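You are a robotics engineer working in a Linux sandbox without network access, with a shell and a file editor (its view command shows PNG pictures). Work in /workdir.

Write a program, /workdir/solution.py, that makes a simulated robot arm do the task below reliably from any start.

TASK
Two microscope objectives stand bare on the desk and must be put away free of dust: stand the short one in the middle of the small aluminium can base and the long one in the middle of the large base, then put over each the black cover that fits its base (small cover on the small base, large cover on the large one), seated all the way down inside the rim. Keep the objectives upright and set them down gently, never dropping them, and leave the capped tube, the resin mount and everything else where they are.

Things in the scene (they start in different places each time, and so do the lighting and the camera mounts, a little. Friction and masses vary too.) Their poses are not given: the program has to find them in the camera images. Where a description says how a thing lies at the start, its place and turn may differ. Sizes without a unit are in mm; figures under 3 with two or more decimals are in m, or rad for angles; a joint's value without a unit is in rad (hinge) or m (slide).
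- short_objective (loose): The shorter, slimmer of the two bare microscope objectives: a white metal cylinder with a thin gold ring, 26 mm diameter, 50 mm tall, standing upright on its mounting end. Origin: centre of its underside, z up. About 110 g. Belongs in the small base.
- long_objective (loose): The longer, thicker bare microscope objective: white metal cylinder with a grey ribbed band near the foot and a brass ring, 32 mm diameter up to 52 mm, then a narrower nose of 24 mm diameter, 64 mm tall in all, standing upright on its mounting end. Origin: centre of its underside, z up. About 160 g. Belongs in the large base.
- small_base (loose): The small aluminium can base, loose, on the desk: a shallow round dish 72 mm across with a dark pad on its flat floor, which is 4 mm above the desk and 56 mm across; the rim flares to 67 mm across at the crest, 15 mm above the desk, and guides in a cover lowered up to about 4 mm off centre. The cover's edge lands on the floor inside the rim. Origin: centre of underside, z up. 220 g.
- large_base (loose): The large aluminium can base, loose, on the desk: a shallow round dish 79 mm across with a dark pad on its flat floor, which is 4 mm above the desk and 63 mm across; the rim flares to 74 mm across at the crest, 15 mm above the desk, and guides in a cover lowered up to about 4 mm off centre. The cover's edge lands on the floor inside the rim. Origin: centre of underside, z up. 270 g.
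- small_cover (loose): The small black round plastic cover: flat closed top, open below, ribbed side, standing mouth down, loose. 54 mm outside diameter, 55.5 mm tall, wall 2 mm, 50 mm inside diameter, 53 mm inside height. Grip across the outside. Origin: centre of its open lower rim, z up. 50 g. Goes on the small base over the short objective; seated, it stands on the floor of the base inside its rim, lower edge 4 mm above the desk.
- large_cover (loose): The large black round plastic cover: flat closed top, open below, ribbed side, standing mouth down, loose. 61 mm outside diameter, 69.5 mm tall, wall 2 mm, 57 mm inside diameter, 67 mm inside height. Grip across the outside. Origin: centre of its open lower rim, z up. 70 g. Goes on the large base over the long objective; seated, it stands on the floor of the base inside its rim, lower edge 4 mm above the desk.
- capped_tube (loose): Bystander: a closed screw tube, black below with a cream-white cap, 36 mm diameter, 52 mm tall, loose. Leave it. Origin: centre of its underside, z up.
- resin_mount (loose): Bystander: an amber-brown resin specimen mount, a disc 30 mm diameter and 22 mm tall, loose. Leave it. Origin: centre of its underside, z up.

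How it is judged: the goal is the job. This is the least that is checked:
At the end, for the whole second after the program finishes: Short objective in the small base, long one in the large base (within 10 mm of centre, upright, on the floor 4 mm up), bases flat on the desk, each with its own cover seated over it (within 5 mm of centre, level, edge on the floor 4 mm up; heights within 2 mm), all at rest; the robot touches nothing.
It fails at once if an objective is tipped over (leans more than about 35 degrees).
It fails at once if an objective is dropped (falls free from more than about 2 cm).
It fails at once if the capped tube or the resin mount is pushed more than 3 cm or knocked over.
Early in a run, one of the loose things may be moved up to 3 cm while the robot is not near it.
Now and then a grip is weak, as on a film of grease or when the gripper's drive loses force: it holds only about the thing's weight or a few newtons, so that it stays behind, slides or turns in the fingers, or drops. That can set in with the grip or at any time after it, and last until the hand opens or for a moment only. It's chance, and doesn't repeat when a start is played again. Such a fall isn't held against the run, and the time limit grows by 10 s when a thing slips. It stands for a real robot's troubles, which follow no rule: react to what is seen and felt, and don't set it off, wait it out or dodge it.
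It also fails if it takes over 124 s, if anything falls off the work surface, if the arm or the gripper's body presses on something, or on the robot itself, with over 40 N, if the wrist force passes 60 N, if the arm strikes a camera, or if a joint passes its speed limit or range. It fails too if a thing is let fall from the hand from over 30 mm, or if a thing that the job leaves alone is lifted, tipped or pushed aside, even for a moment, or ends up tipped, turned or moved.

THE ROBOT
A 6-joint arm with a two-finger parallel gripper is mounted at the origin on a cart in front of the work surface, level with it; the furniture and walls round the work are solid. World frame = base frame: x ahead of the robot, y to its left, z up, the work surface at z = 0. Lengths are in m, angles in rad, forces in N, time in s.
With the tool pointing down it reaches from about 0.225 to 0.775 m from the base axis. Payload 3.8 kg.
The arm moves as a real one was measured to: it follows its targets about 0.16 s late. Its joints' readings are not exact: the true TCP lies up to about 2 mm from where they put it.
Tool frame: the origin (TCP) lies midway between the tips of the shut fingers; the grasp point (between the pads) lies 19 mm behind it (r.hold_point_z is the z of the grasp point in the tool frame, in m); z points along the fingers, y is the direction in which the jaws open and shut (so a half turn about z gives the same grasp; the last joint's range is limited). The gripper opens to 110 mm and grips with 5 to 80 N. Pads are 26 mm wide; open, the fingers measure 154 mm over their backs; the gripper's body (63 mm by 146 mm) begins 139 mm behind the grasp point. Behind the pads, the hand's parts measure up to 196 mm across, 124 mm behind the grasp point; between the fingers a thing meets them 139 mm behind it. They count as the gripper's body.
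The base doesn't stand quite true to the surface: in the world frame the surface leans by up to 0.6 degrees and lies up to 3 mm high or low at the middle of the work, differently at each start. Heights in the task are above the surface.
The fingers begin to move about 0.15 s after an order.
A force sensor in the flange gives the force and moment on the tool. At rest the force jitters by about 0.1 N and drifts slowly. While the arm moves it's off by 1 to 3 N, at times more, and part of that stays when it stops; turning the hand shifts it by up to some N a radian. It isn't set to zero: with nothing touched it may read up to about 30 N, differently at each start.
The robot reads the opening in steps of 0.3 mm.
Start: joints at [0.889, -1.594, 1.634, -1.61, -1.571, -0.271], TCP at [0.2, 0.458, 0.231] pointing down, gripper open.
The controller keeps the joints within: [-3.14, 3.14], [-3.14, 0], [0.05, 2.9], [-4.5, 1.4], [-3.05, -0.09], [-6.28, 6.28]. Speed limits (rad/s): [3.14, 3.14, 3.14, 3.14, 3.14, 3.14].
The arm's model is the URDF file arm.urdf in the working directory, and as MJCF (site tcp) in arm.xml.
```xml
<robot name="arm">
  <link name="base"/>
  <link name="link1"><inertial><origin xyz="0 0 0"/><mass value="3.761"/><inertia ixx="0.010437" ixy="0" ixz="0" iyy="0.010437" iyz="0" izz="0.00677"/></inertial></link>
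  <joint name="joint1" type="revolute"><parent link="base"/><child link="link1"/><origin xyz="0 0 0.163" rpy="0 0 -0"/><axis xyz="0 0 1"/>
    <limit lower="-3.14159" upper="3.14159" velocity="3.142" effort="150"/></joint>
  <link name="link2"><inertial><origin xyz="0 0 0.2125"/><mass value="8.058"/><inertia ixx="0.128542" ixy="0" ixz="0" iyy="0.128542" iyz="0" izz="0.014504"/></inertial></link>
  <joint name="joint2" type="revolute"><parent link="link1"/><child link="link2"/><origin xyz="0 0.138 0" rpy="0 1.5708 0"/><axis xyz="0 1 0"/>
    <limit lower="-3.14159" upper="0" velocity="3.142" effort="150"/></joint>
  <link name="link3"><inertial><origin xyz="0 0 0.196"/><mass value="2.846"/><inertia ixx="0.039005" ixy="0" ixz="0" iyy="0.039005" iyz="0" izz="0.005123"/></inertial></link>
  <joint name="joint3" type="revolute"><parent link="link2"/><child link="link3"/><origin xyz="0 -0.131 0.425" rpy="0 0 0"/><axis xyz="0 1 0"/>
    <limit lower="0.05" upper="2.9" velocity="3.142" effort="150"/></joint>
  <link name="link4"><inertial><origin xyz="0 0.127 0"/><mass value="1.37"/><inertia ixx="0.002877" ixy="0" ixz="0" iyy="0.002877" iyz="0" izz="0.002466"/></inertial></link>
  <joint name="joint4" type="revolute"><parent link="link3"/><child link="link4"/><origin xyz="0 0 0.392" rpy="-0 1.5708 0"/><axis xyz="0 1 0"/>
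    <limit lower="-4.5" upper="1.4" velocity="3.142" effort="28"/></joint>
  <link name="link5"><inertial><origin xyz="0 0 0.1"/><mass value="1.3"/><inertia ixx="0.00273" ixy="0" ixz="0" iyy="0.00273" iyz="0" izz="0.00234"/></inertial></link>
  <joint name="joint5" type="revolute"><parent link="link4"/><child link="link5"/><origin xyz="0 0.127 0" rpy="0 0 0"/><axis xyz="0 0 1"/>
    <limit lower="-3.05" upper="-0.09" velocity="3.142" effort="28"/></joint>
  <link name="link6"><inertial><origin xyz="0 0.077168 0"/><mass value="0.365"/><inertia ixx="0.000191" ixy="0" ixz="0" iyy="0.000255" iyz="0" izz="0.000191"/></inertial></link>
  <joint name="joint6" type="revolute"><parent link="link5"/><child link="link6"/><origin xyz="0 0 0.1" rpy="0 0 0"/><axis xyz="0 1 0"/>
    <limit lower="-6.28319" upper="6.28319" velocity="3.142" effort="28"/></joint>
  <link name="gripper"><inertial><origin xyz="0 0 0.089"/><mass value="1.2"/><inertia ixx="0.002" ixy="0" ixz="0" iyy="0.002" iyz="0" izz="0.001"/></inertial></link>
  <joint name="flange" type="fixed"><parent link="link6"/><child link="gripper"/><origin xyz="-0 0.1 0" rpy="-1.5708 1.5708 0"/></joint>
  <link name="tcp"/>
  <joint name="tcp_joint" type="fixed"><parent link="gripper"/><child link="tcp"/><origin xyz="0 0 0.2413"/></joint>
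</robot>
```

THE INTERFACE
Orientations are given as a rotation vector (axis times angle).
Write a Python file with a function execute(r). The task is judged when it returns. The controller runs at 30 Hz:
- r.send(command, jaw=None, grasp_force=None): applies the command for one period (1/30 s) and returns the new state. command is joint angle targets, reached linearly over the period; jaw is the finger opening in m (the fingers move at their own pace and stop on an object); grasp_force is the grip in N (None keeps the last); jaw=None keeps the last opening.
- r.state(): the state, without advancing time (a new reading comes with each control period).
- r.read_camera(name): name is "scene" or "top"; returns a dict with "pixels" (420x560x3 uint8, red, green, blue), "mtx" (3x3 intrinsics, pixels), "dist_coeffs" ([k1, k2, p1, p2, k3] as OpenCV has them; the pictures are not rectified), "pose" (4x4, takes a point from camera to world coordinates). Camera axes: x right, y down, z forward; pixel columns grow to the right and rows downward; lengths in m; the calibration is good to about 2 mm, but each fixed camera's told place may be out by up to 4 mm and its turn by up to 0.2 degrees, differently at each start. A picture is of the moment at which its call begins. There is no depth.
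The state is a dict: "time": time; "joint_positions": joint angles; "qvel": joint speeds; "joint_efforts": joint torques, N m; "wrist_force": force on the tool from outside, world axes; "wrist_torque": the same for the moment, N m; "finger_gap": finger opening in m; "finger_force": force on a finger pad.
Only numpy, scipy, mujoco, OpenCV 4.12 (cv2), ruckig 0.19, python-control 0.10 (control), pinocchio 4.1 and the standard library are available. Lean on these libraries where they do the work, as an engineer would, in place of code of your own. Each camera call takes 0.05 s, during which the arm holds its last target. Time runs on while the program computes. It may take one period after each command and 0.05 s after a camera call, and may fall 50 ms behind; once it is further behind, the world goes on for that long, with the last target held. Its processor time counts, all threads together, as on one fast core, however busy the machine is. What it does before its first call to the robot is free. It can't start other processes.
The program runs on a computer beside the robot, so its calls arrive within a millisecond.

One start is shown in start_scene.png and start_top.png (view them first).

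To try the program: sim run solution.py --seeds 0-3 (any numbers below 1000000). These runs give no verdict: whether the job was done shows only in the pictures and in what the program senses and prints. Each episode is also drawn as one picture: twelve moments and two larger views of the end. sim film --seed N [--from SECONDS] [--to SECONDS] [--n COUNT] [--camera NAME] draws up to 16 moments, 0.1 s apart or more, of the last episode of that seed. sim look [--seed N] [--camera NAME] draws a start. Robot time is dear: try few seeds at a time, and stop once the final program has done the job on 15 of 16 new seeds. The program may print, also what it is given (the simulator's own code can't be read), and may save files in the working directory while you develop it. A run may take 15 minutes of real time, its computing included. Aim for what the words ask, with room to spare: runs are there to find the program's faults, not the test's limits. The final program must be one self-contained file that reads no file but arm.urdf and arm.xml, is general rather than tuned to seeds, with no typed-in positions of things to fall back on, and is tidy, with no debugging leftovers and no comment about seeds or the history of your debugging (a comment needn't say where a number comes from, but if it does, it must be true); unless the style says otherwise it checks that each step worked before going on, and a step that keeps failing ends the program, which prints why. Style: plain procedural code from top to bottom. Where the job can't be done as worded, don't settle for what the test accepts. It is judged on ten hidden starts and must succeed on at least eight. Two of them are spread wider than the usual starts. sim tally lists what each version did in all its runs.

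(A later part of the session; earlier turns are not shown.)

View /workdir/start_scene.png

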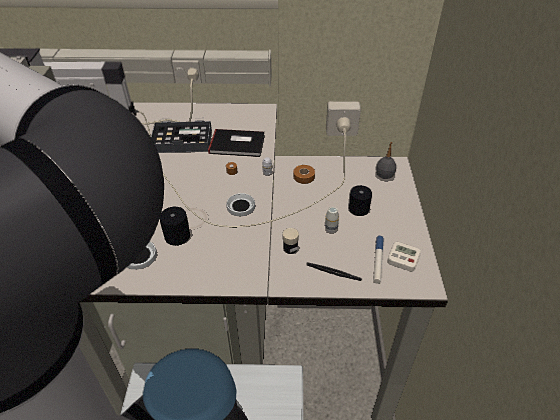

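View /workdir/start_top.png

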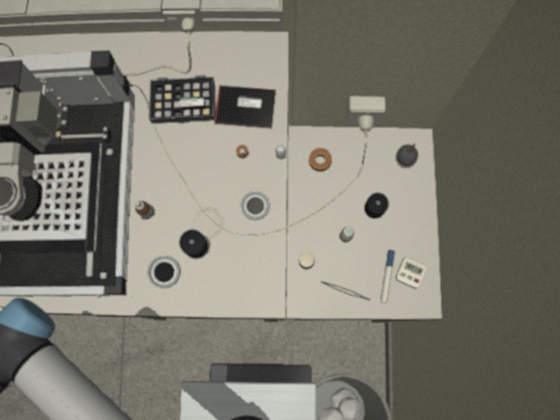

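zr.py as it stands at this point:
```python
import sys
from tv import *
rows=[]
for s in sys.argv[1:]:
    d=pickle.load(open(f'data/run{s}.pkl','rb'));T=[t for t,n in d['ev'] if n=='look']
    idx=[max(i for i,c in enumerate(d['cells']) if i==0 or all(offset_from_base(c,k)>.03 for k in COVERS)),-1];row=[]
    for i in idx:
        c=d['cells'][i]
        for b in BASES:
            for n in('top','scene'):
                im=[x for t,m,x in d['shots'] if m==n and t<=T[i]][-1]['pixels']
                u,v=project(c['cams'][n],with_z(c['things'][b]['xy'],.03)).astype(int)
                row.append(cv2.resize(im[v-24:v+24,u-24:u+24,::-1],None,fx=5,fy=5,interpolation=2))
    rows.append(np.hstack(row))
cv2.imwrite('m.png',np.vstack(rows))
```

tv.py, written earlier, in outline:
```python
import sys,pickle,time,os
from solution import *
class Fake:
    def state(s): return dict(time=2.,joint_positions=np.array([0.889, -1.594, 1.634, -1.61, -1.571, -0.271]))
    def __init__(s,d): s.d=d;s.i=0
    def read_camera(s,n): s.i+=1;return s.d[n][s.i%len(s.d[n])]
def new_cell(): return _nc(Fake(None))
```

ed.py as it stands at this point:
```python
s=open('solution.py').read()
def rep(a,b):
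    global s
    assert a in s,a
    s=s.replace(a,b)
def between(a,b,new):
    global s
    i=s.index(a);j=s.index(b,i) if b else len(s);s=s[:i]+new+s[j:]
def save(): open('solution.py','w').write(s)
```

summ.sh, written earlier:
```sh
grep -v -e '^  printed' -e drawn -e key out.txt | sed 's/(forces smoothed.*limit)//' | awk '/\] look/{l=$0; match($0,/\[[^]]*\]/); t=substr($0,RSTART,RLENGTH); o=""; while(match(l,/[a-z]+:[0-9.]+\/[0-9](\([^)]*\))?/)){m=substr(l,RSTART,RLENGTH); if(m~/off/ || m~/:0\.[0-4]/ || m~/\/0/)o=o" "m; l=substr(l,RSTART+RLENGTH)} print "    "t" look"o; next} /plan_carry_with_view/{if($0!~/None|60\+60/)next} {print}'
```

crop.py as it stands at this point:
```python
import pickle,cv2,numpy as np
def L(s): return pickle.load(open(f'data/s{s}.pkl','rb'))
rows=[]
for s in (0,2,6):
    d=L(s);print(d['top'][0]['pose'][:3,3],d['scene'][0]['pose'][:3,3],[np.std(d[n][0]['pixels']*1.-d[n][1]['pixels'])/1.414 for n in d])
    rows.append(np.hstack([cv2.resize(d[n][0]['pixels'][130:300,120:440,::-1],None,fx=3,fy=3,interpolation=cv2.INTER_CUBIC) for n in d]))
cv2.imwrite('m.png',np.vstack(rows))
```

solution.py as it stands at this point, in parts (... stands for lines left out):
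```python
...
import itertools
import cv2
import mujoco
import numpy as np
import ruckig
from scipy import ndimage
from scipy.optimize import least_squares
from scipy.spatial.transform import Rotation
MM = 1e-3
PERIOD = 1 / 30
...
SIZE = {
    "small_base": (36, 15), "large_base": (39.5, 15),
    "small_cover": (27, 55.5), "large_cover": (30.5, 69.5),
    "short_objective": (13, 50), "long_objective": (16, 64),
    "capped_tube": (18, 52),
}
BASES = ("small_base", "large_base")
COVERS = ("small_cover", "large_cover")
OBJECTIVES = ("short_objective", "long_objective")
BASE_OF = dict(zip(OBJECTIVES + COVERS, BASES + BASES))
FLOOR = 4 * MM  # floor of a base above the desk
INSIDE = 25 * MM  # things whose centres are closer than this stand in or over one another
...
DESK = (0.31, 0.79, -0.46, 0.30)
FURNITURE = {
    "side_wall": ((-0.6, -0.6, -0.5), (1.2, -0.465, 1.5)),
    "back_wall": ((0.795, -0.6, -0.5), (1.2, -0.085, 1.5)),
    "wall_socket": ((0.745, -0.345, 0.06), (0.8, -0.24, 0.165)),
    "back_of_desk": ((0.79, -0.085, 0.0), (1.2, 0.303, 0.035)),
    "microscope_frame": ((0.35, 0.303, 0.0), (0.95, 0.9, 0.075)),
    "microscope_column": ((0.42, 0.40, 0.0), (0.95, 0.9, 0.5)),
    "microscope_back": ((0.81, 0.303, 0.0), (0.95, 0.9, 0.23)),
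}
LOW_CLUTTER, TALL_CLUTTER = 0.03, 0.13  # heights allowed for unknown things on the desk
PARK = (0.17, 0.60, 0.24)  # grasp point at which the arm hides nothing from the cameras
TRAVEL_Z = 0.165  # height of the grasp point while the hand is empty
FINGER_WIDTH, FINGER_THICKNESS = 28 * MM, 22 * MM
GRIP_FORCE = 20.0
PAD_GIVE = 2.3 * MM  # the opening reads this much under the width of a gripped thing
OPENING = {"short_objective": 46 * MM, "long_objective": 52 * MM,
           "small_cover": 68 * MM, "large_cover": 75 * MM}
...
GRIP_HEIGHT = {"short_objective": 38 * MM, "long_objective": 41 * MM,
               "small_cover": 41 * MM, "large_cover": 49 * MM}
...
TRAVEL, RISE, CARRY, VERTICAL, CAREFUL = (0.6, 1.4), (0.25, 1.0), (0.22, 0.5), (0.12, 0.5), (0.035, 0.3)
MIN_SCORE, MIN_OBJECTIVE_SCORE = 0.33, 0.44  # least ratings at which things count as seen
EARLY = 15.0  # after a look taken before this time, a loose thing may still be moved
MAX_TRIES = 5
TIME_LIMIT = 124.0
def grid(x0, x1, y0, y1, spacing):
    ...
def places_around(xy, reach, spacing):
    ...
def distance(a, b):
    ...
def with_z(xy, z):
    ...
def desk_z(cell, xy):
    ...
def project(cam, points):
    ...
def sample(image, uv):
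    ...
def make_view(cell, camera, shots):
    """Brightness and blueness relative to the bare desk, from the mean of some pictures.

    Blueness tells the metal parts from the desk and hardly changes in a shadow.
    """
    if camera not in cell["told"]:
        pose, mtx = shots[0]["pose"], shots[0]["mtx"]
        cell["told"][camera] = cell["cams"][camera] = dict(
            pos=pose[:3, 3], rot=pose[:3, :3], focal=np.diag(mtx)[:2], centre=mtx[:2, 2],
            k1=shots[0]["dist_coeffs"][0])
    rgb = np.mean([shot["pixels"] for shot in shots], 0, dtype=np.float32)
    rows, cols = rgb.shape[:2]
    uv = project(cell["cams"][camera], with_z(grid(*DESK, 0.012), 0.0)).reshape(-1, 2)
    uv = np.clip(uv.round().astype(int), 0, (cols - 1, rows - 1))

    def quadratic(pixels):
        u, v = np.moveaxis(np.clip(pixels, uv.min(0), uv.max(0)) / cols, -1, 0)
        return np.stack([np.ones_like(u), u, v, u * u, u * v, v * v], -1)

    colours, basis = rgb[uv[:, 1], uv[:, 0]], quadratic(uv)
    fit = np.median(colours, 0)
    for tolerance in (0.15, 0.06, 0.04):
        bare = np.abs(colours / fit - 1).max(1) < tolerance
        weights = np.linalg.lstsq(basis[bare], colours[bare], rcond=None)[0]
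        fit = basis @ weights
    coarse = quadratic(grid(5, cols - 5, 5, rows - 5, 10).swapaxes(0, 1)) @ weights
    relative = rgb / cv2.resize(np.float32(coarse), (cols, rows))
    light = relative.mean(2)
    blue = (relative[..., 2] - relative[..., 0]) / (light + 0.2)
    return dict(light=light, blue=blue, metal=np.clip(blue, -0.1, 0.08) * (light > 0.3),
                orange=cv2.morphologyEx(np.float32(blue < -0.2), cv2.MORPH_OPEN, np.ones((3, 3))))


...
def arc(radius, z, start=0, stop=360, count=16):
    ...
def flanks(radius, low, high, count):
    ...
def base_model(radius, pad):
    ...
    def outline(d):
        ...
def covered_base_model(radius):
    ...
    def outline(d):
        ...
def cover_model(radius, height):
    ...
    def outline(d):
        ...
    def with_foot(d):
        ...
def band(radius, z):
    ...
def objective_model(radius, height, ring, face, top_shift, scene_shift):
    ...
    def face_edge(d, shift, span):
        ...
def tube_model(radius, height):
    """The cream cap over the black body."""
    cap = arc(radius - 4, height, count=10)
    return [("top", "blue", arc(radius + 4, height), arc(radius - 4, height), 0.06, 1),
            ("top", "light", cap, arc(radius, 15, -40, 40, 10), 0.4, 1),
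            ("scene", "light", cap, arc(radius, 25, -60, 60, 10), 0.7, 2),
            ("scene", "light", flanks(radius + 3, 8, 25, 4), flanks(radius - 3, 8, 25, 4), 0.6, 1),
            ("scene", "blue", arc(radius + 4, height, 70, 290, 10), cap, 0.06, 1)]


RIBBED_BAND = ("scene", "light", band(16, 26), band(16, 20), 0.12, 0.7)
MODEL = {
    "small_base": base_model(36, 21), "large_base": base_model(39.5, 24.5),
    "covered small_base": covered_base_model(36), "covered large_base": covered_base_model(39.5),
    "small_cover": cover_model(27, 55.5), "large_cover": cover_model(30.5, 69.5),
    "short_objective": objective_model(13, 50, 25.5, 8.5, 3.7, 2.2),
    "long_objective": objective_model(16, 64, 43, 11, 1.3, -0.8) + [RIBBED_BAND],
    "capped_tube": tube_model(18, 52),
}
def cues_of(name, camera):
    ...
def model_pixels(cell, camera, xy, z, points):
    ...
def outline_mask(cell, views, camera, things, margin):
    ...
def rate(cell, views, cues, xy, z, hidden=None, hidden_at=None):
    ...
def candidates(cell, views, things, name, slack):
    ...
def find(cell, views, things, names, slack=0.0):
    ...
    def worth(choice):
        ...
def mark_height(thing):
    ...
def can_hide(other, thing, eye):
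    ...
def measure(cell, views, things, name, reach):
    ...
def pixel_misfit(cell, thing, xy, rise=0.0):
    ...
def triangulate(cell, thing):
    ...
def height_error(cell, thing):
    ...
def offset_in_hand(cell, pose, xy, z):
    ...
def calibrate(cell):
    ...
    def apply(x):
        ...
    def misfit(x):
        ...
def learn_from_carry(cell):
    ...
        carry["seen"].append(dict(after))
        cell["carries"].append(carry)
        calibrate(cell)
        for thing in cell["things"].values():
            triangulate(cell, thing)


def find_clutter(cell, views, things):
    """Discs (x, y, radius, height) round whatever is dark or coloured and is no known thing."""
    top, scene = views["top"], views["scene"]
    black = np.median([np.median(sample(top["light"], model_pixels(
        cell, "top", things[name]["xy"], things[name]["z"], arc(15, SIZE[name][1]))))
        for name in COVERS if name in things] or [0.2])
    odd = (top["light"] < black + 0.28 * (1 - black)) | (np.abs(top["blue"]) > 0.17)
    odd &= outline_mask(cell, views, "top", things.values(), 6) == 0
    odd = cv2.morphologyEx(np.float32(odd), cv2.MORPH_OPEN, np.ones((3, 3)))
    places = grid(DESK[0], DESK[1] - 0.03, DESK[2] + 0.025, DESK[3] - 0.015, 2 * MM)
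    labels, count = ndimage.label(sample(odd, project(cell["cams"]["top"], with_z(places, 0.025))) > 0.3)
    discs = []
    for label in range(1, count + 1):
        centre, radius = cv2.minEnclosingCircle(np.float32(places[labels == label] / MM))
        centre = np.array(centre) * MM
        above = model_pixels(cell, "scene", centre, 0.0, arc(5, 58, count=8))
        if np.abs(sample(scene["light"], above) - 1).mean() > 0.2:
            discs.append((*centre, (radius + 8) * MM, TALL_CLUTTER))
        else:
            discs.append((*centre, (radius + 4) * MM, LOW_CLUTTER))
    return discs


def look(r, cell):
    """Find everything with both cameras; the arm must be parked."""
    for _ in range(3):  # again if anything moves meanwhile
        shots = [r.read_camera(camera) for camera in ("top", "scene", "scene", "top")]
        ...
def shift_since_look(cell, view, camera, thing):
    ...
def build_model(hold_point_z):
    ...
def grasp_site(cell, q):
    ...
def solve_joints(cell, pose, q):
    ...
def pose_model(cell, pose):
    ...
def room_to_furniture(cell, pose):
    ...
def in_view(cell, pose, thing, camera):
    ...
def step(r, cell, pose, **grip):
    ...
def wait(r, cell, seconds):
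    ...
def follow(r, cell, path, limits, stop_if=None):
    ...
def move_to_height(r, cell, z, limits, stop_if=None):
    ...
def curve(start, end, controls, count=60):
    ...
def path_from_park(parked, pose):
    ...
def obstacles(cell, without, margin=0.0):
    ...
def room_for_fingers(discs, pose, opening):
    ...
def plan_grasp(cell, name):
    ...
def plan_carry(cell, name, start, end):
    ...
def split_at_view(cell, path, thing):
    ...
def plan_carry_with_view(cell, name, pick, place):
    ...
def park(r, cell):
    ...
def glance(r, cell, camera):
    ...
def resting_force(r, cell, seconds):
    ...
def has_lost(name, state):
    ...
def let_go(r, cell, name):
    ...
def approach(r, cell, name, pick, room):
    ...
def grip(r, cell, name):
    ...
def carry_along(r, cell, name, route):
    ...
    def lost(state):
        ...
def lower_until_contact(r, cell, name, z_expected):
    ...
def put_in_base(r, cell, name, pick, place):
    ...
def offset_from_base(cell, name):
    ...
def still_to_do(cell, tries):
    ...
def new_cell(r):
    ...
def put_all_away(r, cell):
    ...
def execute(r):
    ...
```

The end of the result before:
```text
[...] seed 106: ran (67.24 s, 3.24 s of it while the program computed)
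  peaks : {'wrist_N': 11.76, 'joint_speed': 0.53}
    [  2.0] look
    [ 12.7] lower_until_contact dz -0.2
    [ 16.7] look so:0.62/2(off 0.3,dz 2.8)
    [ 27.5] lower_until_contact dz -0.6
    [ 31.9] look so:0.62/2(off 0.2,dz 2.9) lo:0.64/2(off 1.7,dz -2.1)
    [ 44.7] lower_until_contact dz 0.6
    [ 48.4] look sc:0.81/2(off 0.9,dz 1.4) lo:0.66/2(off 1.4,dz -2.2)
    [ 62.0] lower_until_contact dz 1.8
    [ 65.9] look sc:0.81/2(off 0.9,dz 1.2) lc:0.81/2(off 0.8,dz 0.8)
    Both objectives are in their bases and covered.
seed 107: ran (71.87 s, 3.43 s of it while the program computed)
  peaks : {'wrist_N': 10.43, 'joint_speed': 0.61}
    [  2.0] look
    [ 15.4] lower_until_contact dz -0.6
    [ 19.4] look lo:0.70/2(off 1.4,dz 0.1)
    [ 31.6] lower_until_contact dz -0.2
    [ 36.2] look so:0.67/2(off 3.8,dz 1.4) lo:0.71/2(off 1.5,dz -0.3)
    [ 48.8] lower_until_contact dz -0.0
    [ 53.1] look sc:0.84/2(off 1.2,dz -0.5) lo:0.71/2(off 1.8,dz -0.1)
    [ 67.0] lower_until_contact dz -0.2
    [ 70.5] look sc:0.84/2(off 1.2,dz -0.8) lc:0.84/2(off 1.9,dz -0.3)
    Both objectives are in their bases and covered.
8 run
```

```bash
cd /workdir; python3 zr.py 100 101 102 103 104 105 106 107; cat > by.py <<'E'
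import sys
from tv import *
# bystander check: first against last top picture, outside the job things
for s in sys.argv[1:]:
    d=pickle.load(open(f'data/run{s}.pkl','rb'));C=d['cells'];c=new_cell();c.update(C[-1])
    tops=[x for t,m,x in d['shots'] if m=='top'];v0={'top':make_view(c,'top',tops[:2])};v1={'top':make_view(c,'top',tops[-2:])}
    tube=[(C[i]['things']['capped_tube']['pixel'].get('scene',np.zeros(2))) for i in (0,-1)]
    cl=[np.array(C[i]['clutter']) for i in(0,-1)]
    dm=max(distance(cl[1],p).min() for p in cl[0] if p[3]<.1)
    q=np.array([l[2]['qvel'] for l in d['log']])
    print(s,'tube px',tube[1]-tube[0],'low clutter max shift mm %.1f'%(dm*1e3),len(cl[0]),len(cl[1]))
E
python3 by.py 100 101 102 103 104 105 106 107
```

View /workdir/m.png

```text
100 tube px [-0.01 -0.01] low clutter max shift mm 1.4 5 5
101 tube px [-0.   -0.11] low clutter max shift mm 3.9 5 5
102 tube px [-0.01  0.05] low clutter max shift mm 83.5 9 6
103 tube px [ 0.01 -0.04] low clutter max shift mm 4.5 5 5
104 tube px [-0.   -0.04] low clutter max shift mm 2.8 5 5
105 tube px [-0.06  0.04] low clutter max shift mm 5.7 5 5
106 tube px [0.03 0.05] low clutter max shift mm 2.8 5 5
107 tube px [-0.06 -0.03] low clutter max shift mm 2.8 5 5
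```

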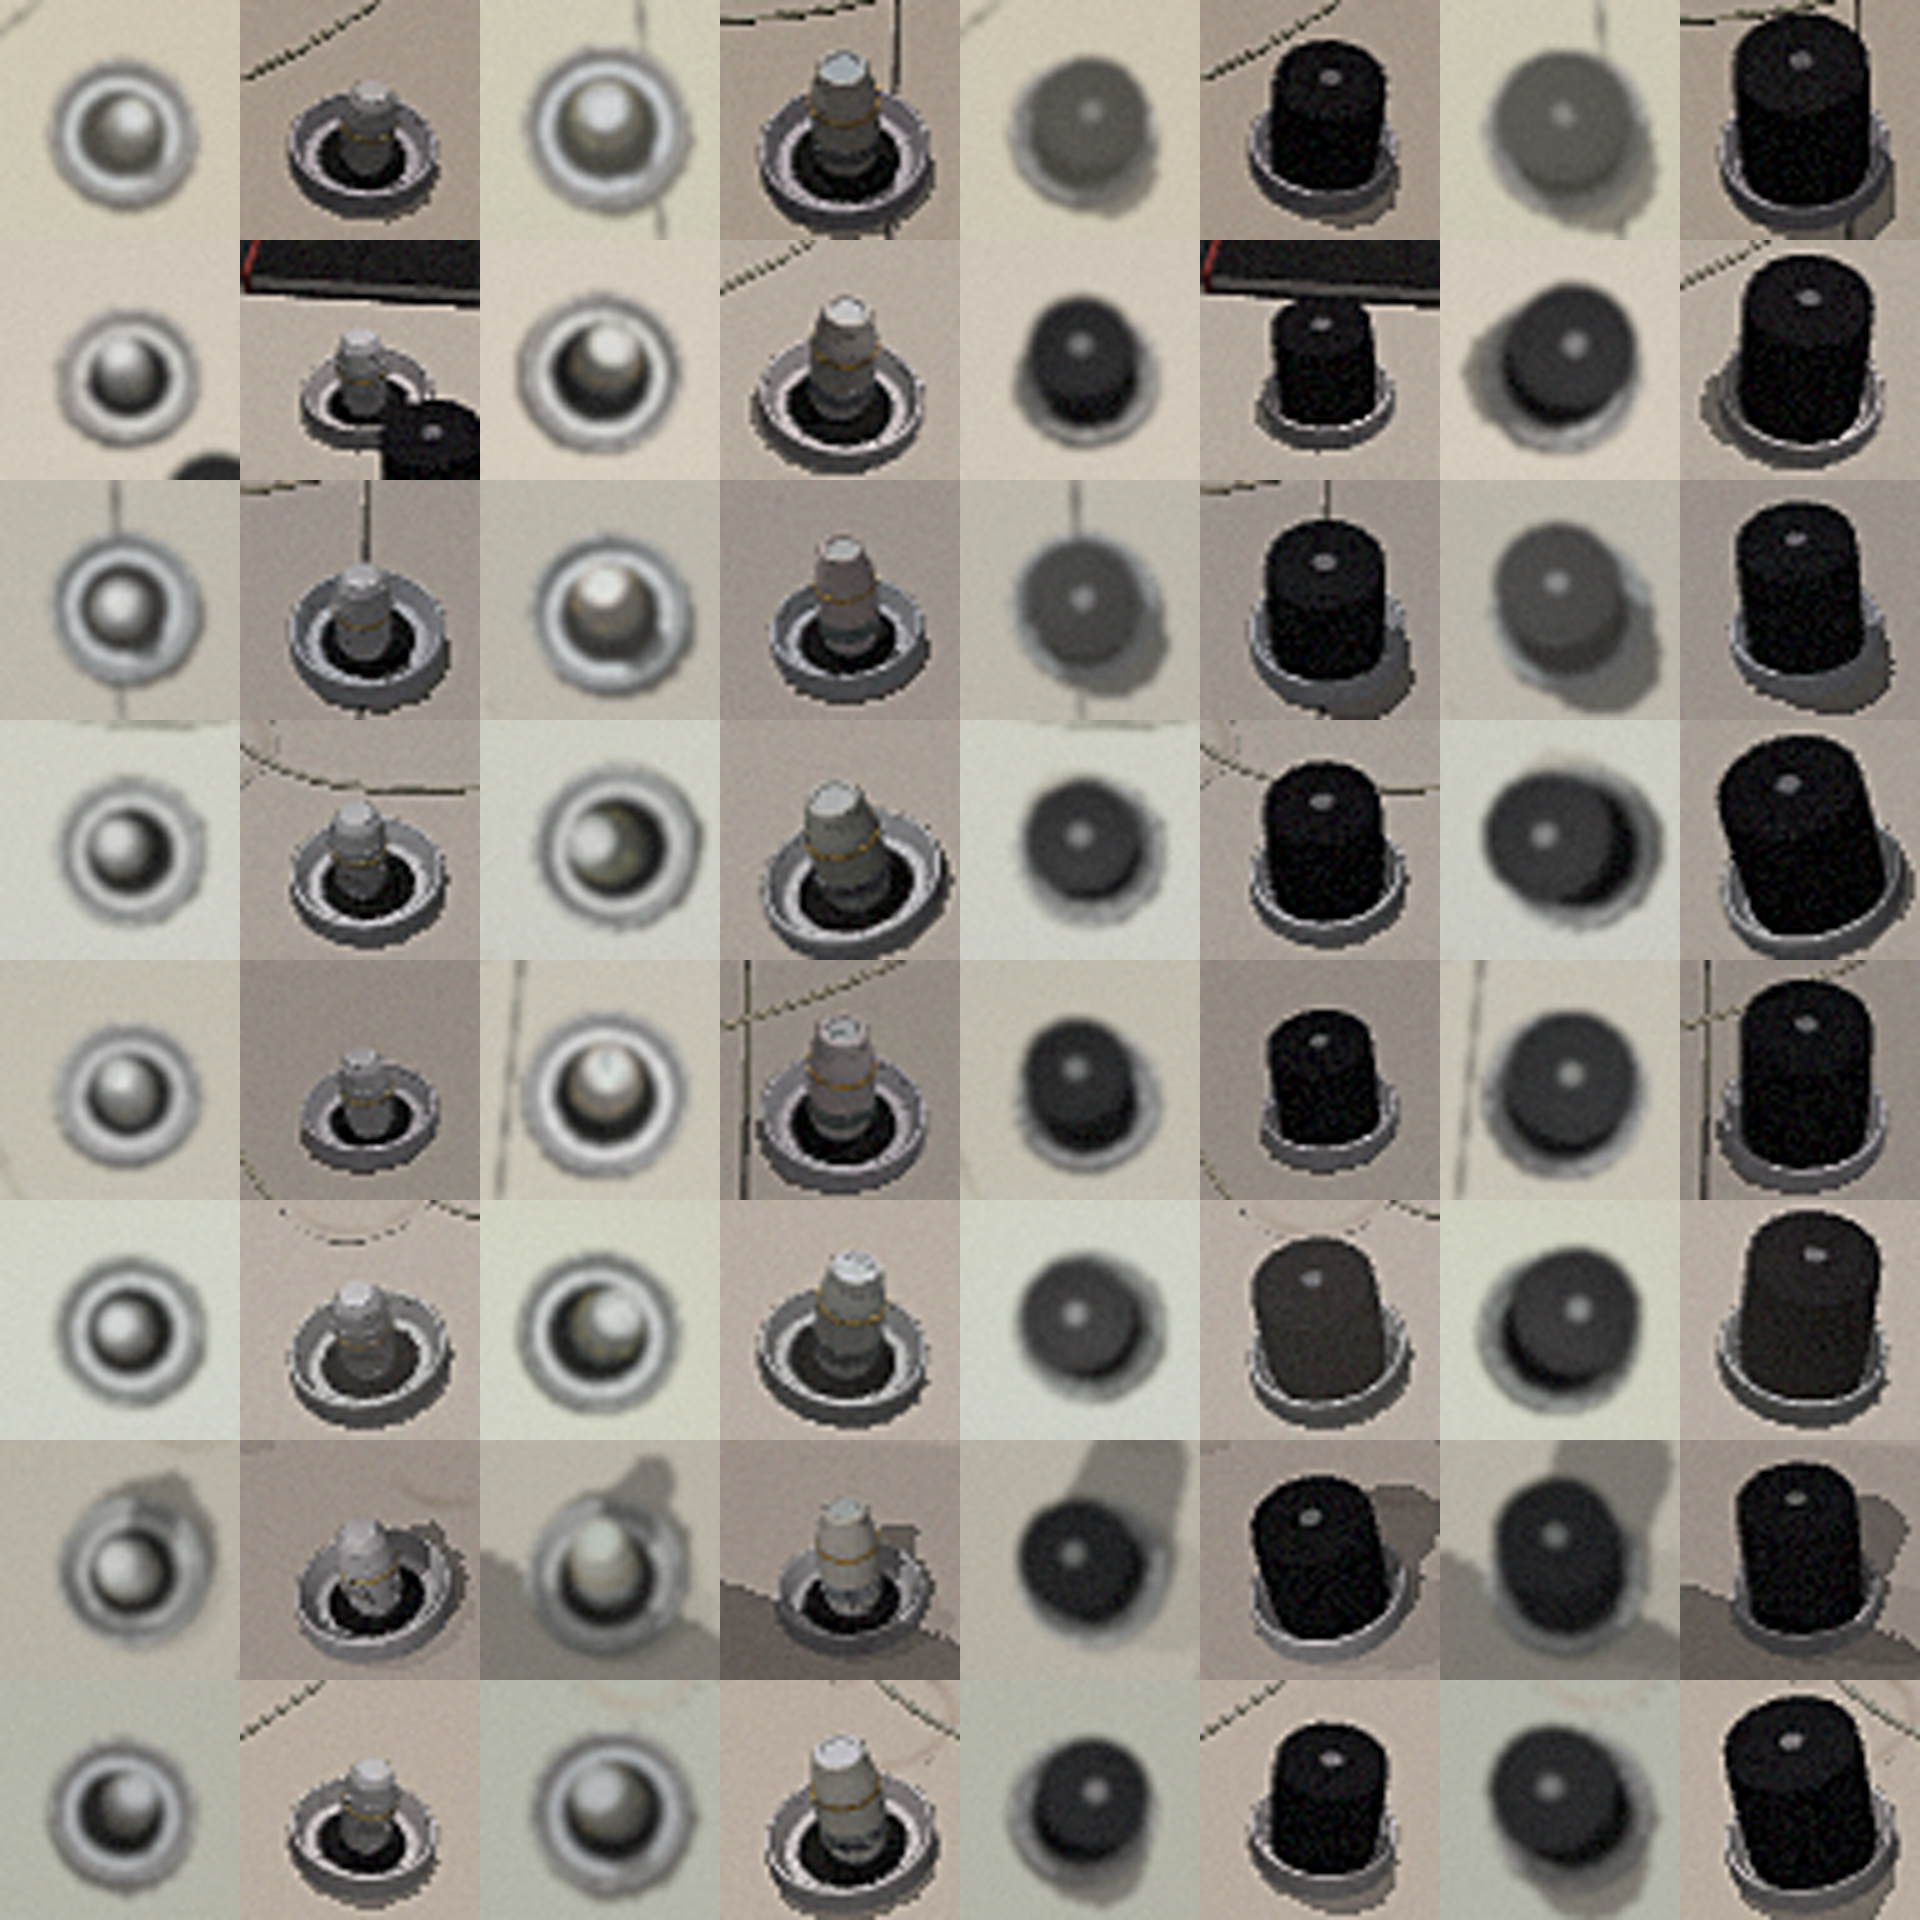

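```bash
cd /workdir; python3 - <<'E'
from ed import *
rep('''RIBBED_BAND = (''','''def bulb_model(radius, z):
    """The dark ball of the air blower."""
    def facing_scene(size):
        x, y, _ = arc(size, 0).T
        return np.c_[-0.55 * x, y, z * MM + 0.85 * x]

    return [("top", "light", arc(radius + 4, z), arc(radius - 4, z), 0.4, 1),
            ("scene", "light", facing_scene(radius + 4), facing_scene(radius - 4), 0.4, 1)]


BULB_RADIUS = 28
RIBBED_BAND = (''')
rep('''    "capped_tube": tube_model(18, 52),
''','''    "capped_tube": tube_model(18, 52), "air_blower": bulb_model(BULB_RADIUS, 30),
''')
between('def find_clutter','def look(','''def find_clutter(cell, views, things):
    """Discs (x, y, radius, height) round the air blower and round whatever is amber or brown."""
    places = grid(*DESK, 4 * MM).reshape(-1, 2)
    for thing in things.values():
        places = places[distance(places, thing["xy"]) > SIZE[thing["name"]][0] * MM + 20 * MM]
    score = rate(cell, views, MODEL["air_blower"], places, 0.0)
    discs = [(*places[score.argmax()], (BULB_RADIUS + 4) * MM, TALL_CLUTTER)] if score.max() > MIN_SCORE else []
    amber = views["top"]["orange"] * (1 - outline_mask(cell, views, "top", things.values(), 3))
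    places = grid(DESK[0], DESK[1] - 0.02, DESK[2] + 0.01, DESK[3] - 0.01, 2 * MM)
    labels, count = ndimage.label(sample(amber, project(cell["cams"]["top"], with_z(places, 0.025))) > 0.3)
    for label in range(1, count + 1):
        centre, radius = cv2.minEnclosingCircle(np.float32(places[labels == label] / MM))
        centre = np.array(centre) * MM
        above = model_pixels(cell, "scene", centre, 0.0, arc(5, 58, count=8))
        if np.abs(sample(views["scene"]["light"], above) - 1).mean() > 0.2:
            discs.append((*centre, (radius + 7) * MM, TALL_CLUTTER))
        else:
            discs.append((*centre, (radius + 3) * MM, LOW_CLUTTER))
    return discs


''')
rep('blue < -0.2)','blue < -0.25)')
save()
E
cat > tk.py <<'E'
from tv import *
import glob
ims=[]
def go(d,lab):
    cell=new_cell();t=time.process_time();look(Fake(d),cell);t=time.process_time()-t
    b=np.array(cell['clutter'][0][:2]);print(lab,'%.2fs %.2f'%(t,rate(cell,cell['views'],MODEL['air_blower'],b,0.)),len(cell['things']),*[f'({x*1e3:.0f},{y*1e3:.0f} r{r*1e3:.0f}{"T" if h>.1 else ""})' for x,y,r,h in cell['clutter']])
    if lab in('s5','s7','s8','data/run100.pkl','data/run102.pkl'): ims.append(draw(cell))
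for s in list(range(18))+[23]: go(pickle.load(open(f'data/s{s}.pkl','rb')),f's{s}')
for f in sorted(glob.glob('data/run1??.pkl')):
    d=pickle.load(open(f,'rb'));go({n:[x for t,m,x in d['shots'] if m==n][:2] for n in('top','scene')},f)
cv2.imwrite('m.png',np.vstack(ims))
E
python3 tk.py
```

View /workdir/m.png

```text
s0 0.92s 0.71 7 (706,-392 r32T) (424,-76 r16) (559,266 r16T) (698,-170 r33)
s1 0.91s 0.71 7 (706,-384 r32T) (559,268 r22T) (626,-403 r18) (693,-167 r33)
s2 0.87s 0.66 7 (706,-388 r32T) (557,276 r15T) (591,-263 r17) (698,-167 r33)
s3 0.87s 0.74 7 (706,-388 r32T) (558,263 r21T) (656,86 r16) (696,-170 r33)
s4 0.87s 0.77 7 (702,-388 r32T) (560,268 r21T) (635,-78 r14) (646,-84 r17) (692,-169 r33)
s5 0.86s 0.70 7 (706,-388 r32T) (562,266 r22T) (580,9 r19) (695,-169 r33)
s6 0.85s 0.72 7 (710,-388 r32T) (638,74 r18) (701,-170 r33)
s7 0.83s 0.61 7 (706,-388 r32T) (461,-278 r18) (562,268 r21T) (697,-168 r33)
s8 0.85s 0.73 7 (706,-388 r32T) (562,267 r22T) (623,-125 r19) (697,-169 r33)
s9 0.87s 0.72 7 (706,-388 r32T) (557,-308 r19) (564,266 r20T) (559,-321 r7) (698,-167 r33)
s10 0.88s 0.69 7 (706,-388 r32T) (648,88 r10) (699,-168 r33)
s11 0.88s 0.73 7 (698,-388 r32T) (507,-276 r17) (550,263 r19T) (688,-170 r33)
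s12 0.87s 0.82 7 (706,-388 r32T) (561,267 r21T) (613,-47 r12) (635,-49 r9) (697,-170 r33)
s13 0.84s 0.68 7 (706,-388 r32T) (698,-169 r32)
s14 0.82s 0.70 7 (706,-384 r32T) (427,37 r7) (434,50 r12) (560,270 r21T) (696,-165 r33)
s15 0.82s 0.75 7 (706,-388 r32T) (617,85 r11) (622,101 r15) (694,-170 r32)
s16 0.85s 0.73 7 (706,-388 r32T) (438,-5 r18) (560,264 r21T) (697,-170 r33)
s17 0.84s 0.70 7 (706,-388 r32T) (564,37 r11) (575,45 r11T) (695,-167 r32)
s23 0.88s 0.67 7 (706,-392 r32T) (559,266 r18T) (573,-13 r23T) (698,-171 r33)
data/run100.pkl 0.86s 0.71 7 (706,-392 r32T) (436,205 r15) (696,-174 r31)
data/run101.pkl 0.82s 0.77 7 (706,-384 r32T) (560,266 r21T) (696,-167 r33) (707,121 r12) (710,140 r8)
data/run102.pkl 0.87s 0.70 7 (710,-388 r32T) (389,107 r7) (401,119 r7) (411,110 r12T) (697,-168 r32)
data/run103.pkl 0.86s 0.77 7 (702,-388 r32T) (513,-257 r17) (509,-243 r9) (558,267 r21T) (693,-169 r33)
data/run104.pkl 0.84s 0.76 7 (702,-388 r32T) (472,-253 r18) (558,266 r21T) (691,-169 r33)
data/run105.pkl 0.85s 0.75 7 (710,-388 r32T) (450,-9 r18) (566,269 r20T) (701,-167 r33)
data/run106.pkl 0.83s 0.73 7 (706,-388 r32T) (458,-164 r16) (474,-168 r7) (560,264 r21T) (694,-170 r33) (725,-402 r12T)
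data/run107.pkl 0.81s 0.74 7 (710,-392 r32T) (561,261 r20T) (629,-110 r19) (696,-170 r33)
```

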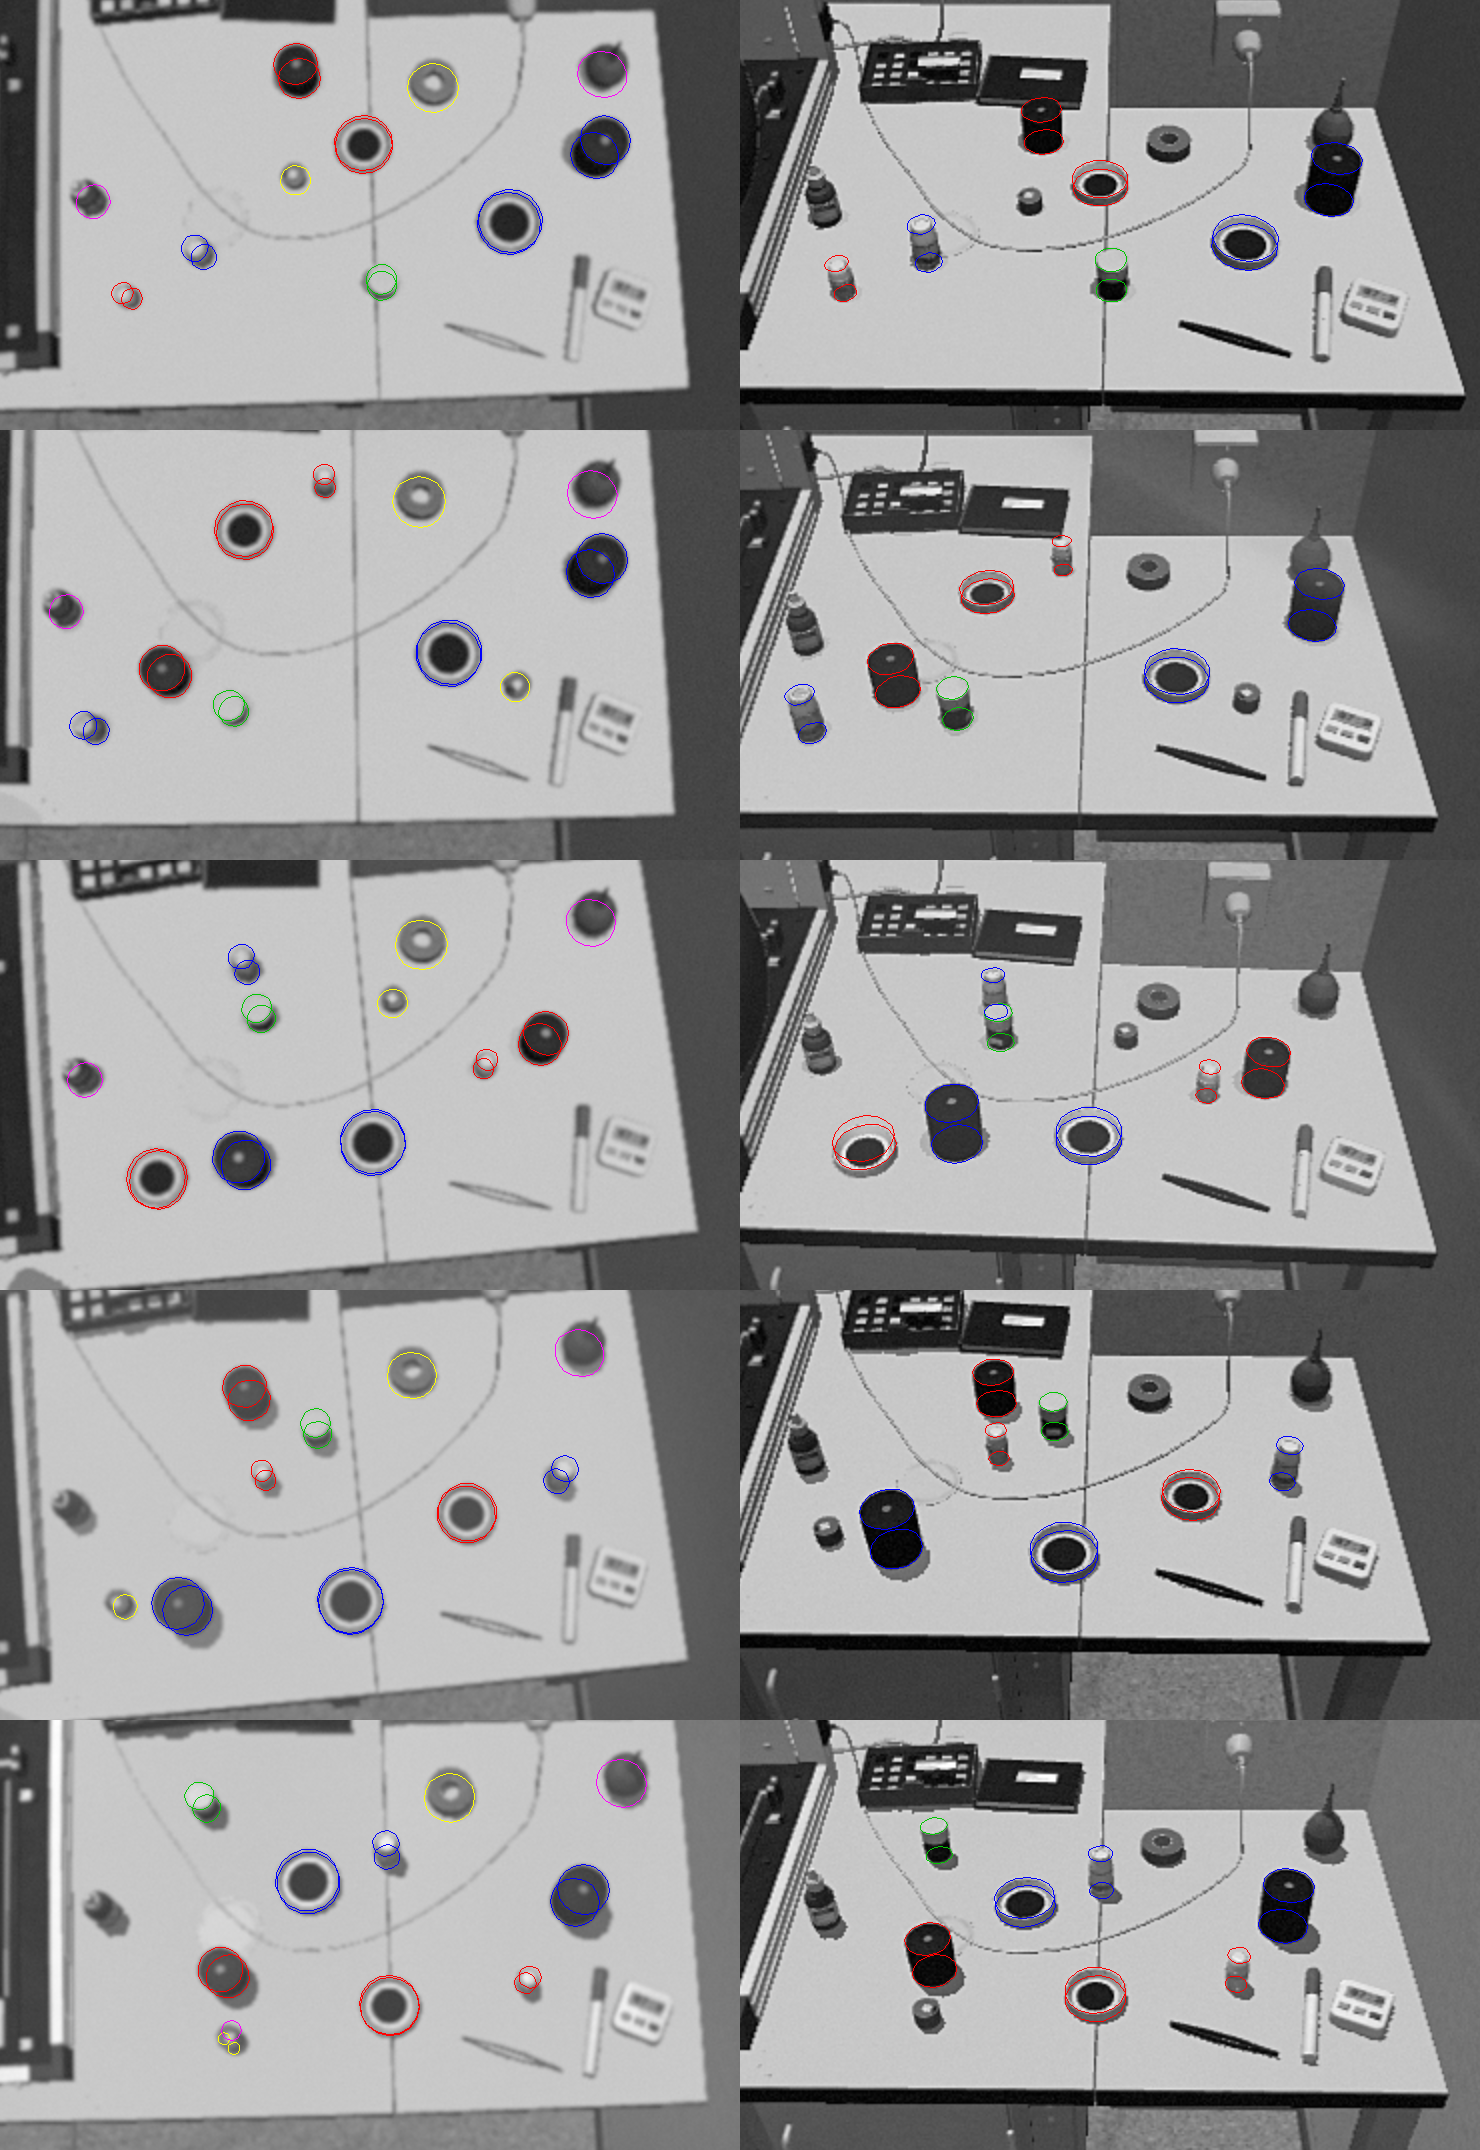

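```bash
cd /workdir; python3 - <<'E'
from ed import *
between('    amber = views["top"]["orange"]','    for label in range(1, count','''
    # Glare can bleach the colour in the top view, so a tinge will do where the scene view agrees.
    places = grid(DESK[0], DESK[1] - 0.02, DESK[2] + 0.01, DESK[3] - 0.01, 2 * MM)
    unknown = 1 - outline_mask(cell, views, "top", things.values(), 3)
    amber = np.zeros(places.shape[:2], bool)
    for z in (0.008, 0.02, 0.045):
        top, scene = (project(cell["cams"][camera], with_z(places, z)) for camera in ("top", "scene"))
        amber |= ((sample(views["top"]["blue"] * unknown, top) < -0.05)
                  & (sample(views["scene"]["orange"], scene) > 0.5))
        if z == 0.02:
            amber |= sample(views["top"]["orange"] * unknown, top) > 0.5
    labels, count = ndimage.label(ndimage.binary_closing(amber, iterations=2))
''')
rep('(radius + 7) * MM, TALL','max(radius + 4, 20) * MM, TALL')
rep('(radius + 3) * MM, LOW','max(radius + 2, 17) * MM, LOW')
rep('blue < -0.25)','blue < -0.22)')
save()
E
python3 tk.py
```

```text
s0 0.99s 0.71 7 (706,-392 r32T) (395,-405 r17) (420,-73 r21) (560,268 r20T) (585,272 r20T) (698,-170 r40)
s1 0.93s 0.71 7 (706,-384 r32T) (393,-402 r17) (563,268 r27T) (630,-402 r26) (695,-164 r40)
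s2 0.93s 0.66 7 (706,-388 r32T) (396,-399 r17) (567,268 r26T) (593,-260 r24) (699,-166 r40) (730,-396 r20T) (736,-400 r20T)
s3 0.95s 0.74 7 (706,-388 r32T) (394,-405 r17) (563,266 r28T) (658,85 r25) (696,-172 r40)
s4 0.97s 0.77 7 (702,-388 r32T) (390,-403 r17) (561,270 r29T) (644,-84 r25) (656,-174 r20T) (656,-160 r20T) (694,-168 r40)
s5 0.92s 0.70 7 (706,-388 r32T) (394,-401 r17) (567,265 r30T) (581,3 r24) (696,-169 r40)
s6 0.97s 0.72 7 (710,-388 r32T) (399,-403 r17) (568,268 r28T) (638,70 r25) (701,-168 r40)
s7 0.90s 0.61 7 (706,-388 r32T) (395,-403 r17) (461,-279 r23) (563,269 r26T) (699,-167 r40)
s8 0.85s 0.73 7 (706,-388 r32T) (564,268 r29T) (586,284 r20T) (623,-129 r23) (698,-166 r41) (728,-401 r20T)
s9 0.84s 0.72 7 (706,-388 r32T) (556,-310 r25) (567,269 r28T) (698,-165 r41) (736,-400 r20T) (738,-402 r20T)
s10 0.86s 0.69 7 (706,-388 r32T) (396,-402 r17) (567,269 r26T) (653,96 r26) (634,100 r17) (662,-156 r20T) (699,-167 r39)
s11 0.81s 0.73 7 (698,-388 r32T) (388,-405 r17) (510,-272 r24) (558,264 r27T) (650,-166 r20T) (689,-169 r41)
s12 0.87s 0.82 7 (706,-388 r32T) (394,-401 r17) (564,268 r24T) (624,-48 r24) (698,-170 r40) (662,-158 r20T)
s13 0.87s 0.68 7 (706,-388 r32T) (395,-406 r17) (567,266 r27T) (699,-169 r39) (701,127 r27) (736,-404 r20T)
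s14 0.86s 0.70 7 (706,-384 r32T) (396,-396 r17) (427,45 r22) (563,270 r27T) (696,-165 r40)
s15 0.84s 0.75 7 (706,-388 r32T) (392,-401 r17) (564,268 r30T) (616,95 r26) (694,-168 r41)
s16 0.85s 0.73 7 (706,-388 r32T) (395,-406 r17) (438,-5 r22) (566,267 r28T) (697,-170 r41)
s17 0.84s 0.70 7 (706,-388 r32T) (393,-400 r17) (563,270 r26T) (572,38 r22) (696,-166 r40)
s23 0.82s 0.67 7 (706,-392 r32T) (395,-404 r17) (567,265 r27T) (575,-14 r26T) (699,-169 r41) (729,-403 r20T)
data/run100.pkl 0.86s 0.71 7 (706,-392 r32T) (395,-407 r17) (440,206 r24) (565,264 r26T) (696,-172 r40)
data/run101.pkl 0.83s 0.77 7 (706,-384 r32T) (395,-400 r17) (563,266 r27T) (660,-156 r20T) (697,-165 r40) (709,128 r27)
data/run102.pkl 0.85s 0.70 7 (710,-388 r32T) (400,109 r24T) (396,-401 r17) (567,268 r27T) (699,-167 r40) (730,-398 r20T)
data/run103.pkl 0.86s 0.77 7 (702,-388 r32T) (393,-399 r17) (510,-255 r23) (562,267 r28T) (695,-168 r39) (660,-154 r20T)
data/run104.pkl 0.84s 0.76 7 (702,-388 r32T) (392,-403 r17) (472,-255 r23) (562,266 r28T) (692,-168 r40) (725,-398 r20T) (729,-400 r20T)
data/run105.pkl 0.86s 0.75 7 (710,-388 r32T) (397,-402 r17) (450,-9 r21) (566,272 r20T) (701,-167 r40)
data/run106.pkl 0.84s 0.73 7 (706,-388 r32T) (392,-405 r17) (462,-165 r22) (564,266 r27T) (695,-170 r42) (730,-402 r20T)
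data/run107.pkl 0.83s 0.74 7 (710,-392 r32T) (396,-405 r17) (566,264 r28T) (627,-110 r26) (696,-173 r41) (658,-166 r20T) (738,-404 r20T)
```

```bash
cd /workdir; python3 - <<'E'
from ed import *
rep('for z in (0.008, 0.02, 0.045):','for z in (0.012, 0.02, 0.045):')
rep('''    for label in range(1, count + 1):
''','''    for label in 1 + np.flatnonzero(np.bincount(labels.ravel())[1:] > 25):
''')
rep('labels, count = ndimage.label(ndimage.binary_closing(amber, iterations=2))','labels = ndimage.label(ndimage.binary_closing(amber, iterations=2))[0]')
rep('max(radius + 4, 20)','max(radius + 2, 22)');rep('max(radius + 2, 17)','max(radius, 17)')
save()
E
python3 tk.py | cut -c1-150
# dev-only: emulate a mid-carry drop by opening the jaws briefly
cat > drop.py <<'E'

_send=_R.send;_n=[0,0,0]
def _dsend(s,q,**k):
    st=s.log[-1][2] if s.log else None
    if st and st['finger_force']>15: _n[0]+=1
    elif not _n[1]: _n[0]=0
    if st and _n[0]==WHEN and not _n[1] and _n[2]<2 and (st['finger_gap']>.045)==(_n[2]==1):
        _n[1]=1;s.gap=st['finger_gap'];print('EMULATED DROP',round(st['time'],1))
    if _n[1]:
        _n[1]+=1;k=dict(k,jaw=s.gap+.0028)
        if _n[1]>10: k['jaw']=s.gap-.014;_n[:]=[0,0,_n[2]+1]
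    return _send(s,q,**k)
_R.send=_dsend
WHEN=75
E
cat solution.py wrap.py drop.py > dev2.py; sim run dev2.py --seeds 100-101 > out.txt; bash summ.sh; grep drawn out.txt
```

```text
s0 0.91s 0.71 7 (706,-392 r32T) (394,-405 r17) (420,-73 r19) (560,268 r22T) (697,-170 r37)
s1 0.89s 0.71 7 (706,-384 r32T) (563,268 r24T) (630,-401 r24) (694,-165 r37)
s2 0.87s 0.66 7 (706,-388 r32T) (567,267 r24T) (593,-259 r22) (698,-166 r37)
s3 0.87s 0.74 7 (706,-388 r32T) (562,266 r25T) (658,83 r23) (696,-169 r37)
s4 0.86s 0.77 7 (702,-388 r32T) (561,269 r26T) (644,-84 r22) (693,-168 r37)
s5 0.85s 0.70 7 (706,-388 r32T) (566,265 r27T) (580,3 r21) (695,-169 r37)
s6 0.87s 0.72 7 (710,-388 r32T) (567,268 r25T) (638,70 r23) (700,-168 r37)
s7 0.82s 0.61 7 (706,-388 r32T) (460,-279 r21) (564,270 r25T) (698,-167 r37)
s8 0.83s 0.73 7 (706,-388 r32T) (564,266 r26T) (623,-127 r22) (697,-166 r39)
s9 0.84s 0.72 7 (706,-388 r32T) (556,-310 r23) (567,268 r25T) (697,-166 r38)
s10 0.81s 0.69 7 (706,-388 r32T) (567,269 r24T) (653,95 r23) (698,-167 r37)
s11 0.84s 0.73 7 (698,-388 r32T) (510,-271 r21) (557,264 r24T) (688,-169 r38)
s12 0.85s 0.82 7 (706,-388 r32T) (564,268 r22T) (623,-49 r22) (698,-169 r37)
s13 0.83s 0.68 7 (706,-388 r32T) (567,266 r24T) (698,-168 r36) (700,126 r24)
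s14 0.84s 0.70 7 (706,-384 r32T) (425,47 r20) (562,270 r24T) (696,-163 r38)
s15 0.91s 0.75 7 (706,-388 r32T) (564,267 r27T) (616,94 r23) (693,-167 r38)
s16 0.89s 0.73 7 (706,-388 r32T) (437,-5 r20) (565,266 r25T) (697,-168 r38)
s17 0.91s 0.70 7 (706,-388 r32T) (393,-400 r17) (563,270 r23T) (572,37 r20) (694,-167 r37)
s23 0.90s 0.67 7 (706,-392 r32T) (567,265 r25T) (575,-14 r23T) (698,-171 r38)
data/run100.pkl 0.90s 0.71 7 (706,-392 r32T) (440,206 r21) (565,263 r24T) (695,-173 r37)
data/run101.pkl 0.89s 0.77 7 (706,-384 r32T) (563,266 r24T) (696,-166 r37) (708,129 r24)
data/run102.pkl 0.86s 0.70 7 (710,-388 r32T) (400,108 r22T) (567,268 r24T) (698,-167 r37)
data/run103.pkl 0.85s 0.77 7 (702,-388 r32T) (510,-253 r20) (561,266 r24T) (694,-168 r37)
data/run104.pkl 0.85s 0.76 7 (702,-388 r32T) (392,-402 r17) (472,-254 r21) (561,265 r25T) (691,-168 r37)
data/run105.pkl 0.87s 0.75 7 (710,-388 r32T) (450,-10 r19) (566,272 r22T) (701,-166 r37)
data/run106.pkl 0.89s 0.73 7 (706,-388 r32T) (462,-166 r20) (564,266 r25T) (694,-170 r39) (730,-402 r22T)
data/run107.pkl 0.79s 0.74 7 (710,-392 r32T) (565,264 r25T) (627,-111 r23) (696,-173 r38)
seed 100: ran (33.24 s, 3.96 s of it while the program computed)
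  peaks : {'wrist_N': 8.31, 'joint_speed': 0.53}
    [  2.0] look
    EMULATED DROP 8.9
    short_objective: it slipped from the fingers
    [ 13.5] look
    [ 25.5] lower_until_contact dz -0.2
    [ 29.8] look lo:0.72/2(off 1.6,dz -3.0)
    [ 30.8] look lo:0.74/2(off 1.5,dz -3.1)
    [ 31.9] look lo:0.73/2(off 1.6,dz -3.1)
    Stopped: the short_objective or a base cannot be seen standing upright.
    WEAK [(9.1, 5.9), (9.1, 1.6)]
seed 101: ran (37.69 s, 4.94 s of it while the program computed)
  peaks : {'wrist_N': 5.72, 'joint_speed': 0.59}
    [  2.1] look
    [  4.2] shift_since_look short_objective scene [-0.023 -0.016]
    short_objective: the short_objective is no longer where it was seen
    [  7.2] look
    EMULATED DROP 14.0
    short_objective: it slipped from the fingers
    [ 18.5] look
    [ 29.5] lower_until_contact dz 1.2
    [ 34.1] look lo:0.73/2(off 2.0,dz -1.0)
    [ 35.2] look lo:0.74/2(off 2.8,dz -1.1)
    [ 36.4] look lo:0.74/2(off 2.9,dz -1.1)
    Stopped: the short_objective or a base cannot be seen standing upright.
    WEAK [(14.1, 5.7), (14.2, 1.6)]
2 run
seed 100 drawn, picture: /workdir/pics/film_63_100.png
seed 101 drawn, picture: /workdir/pics/film_63_101.png
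```

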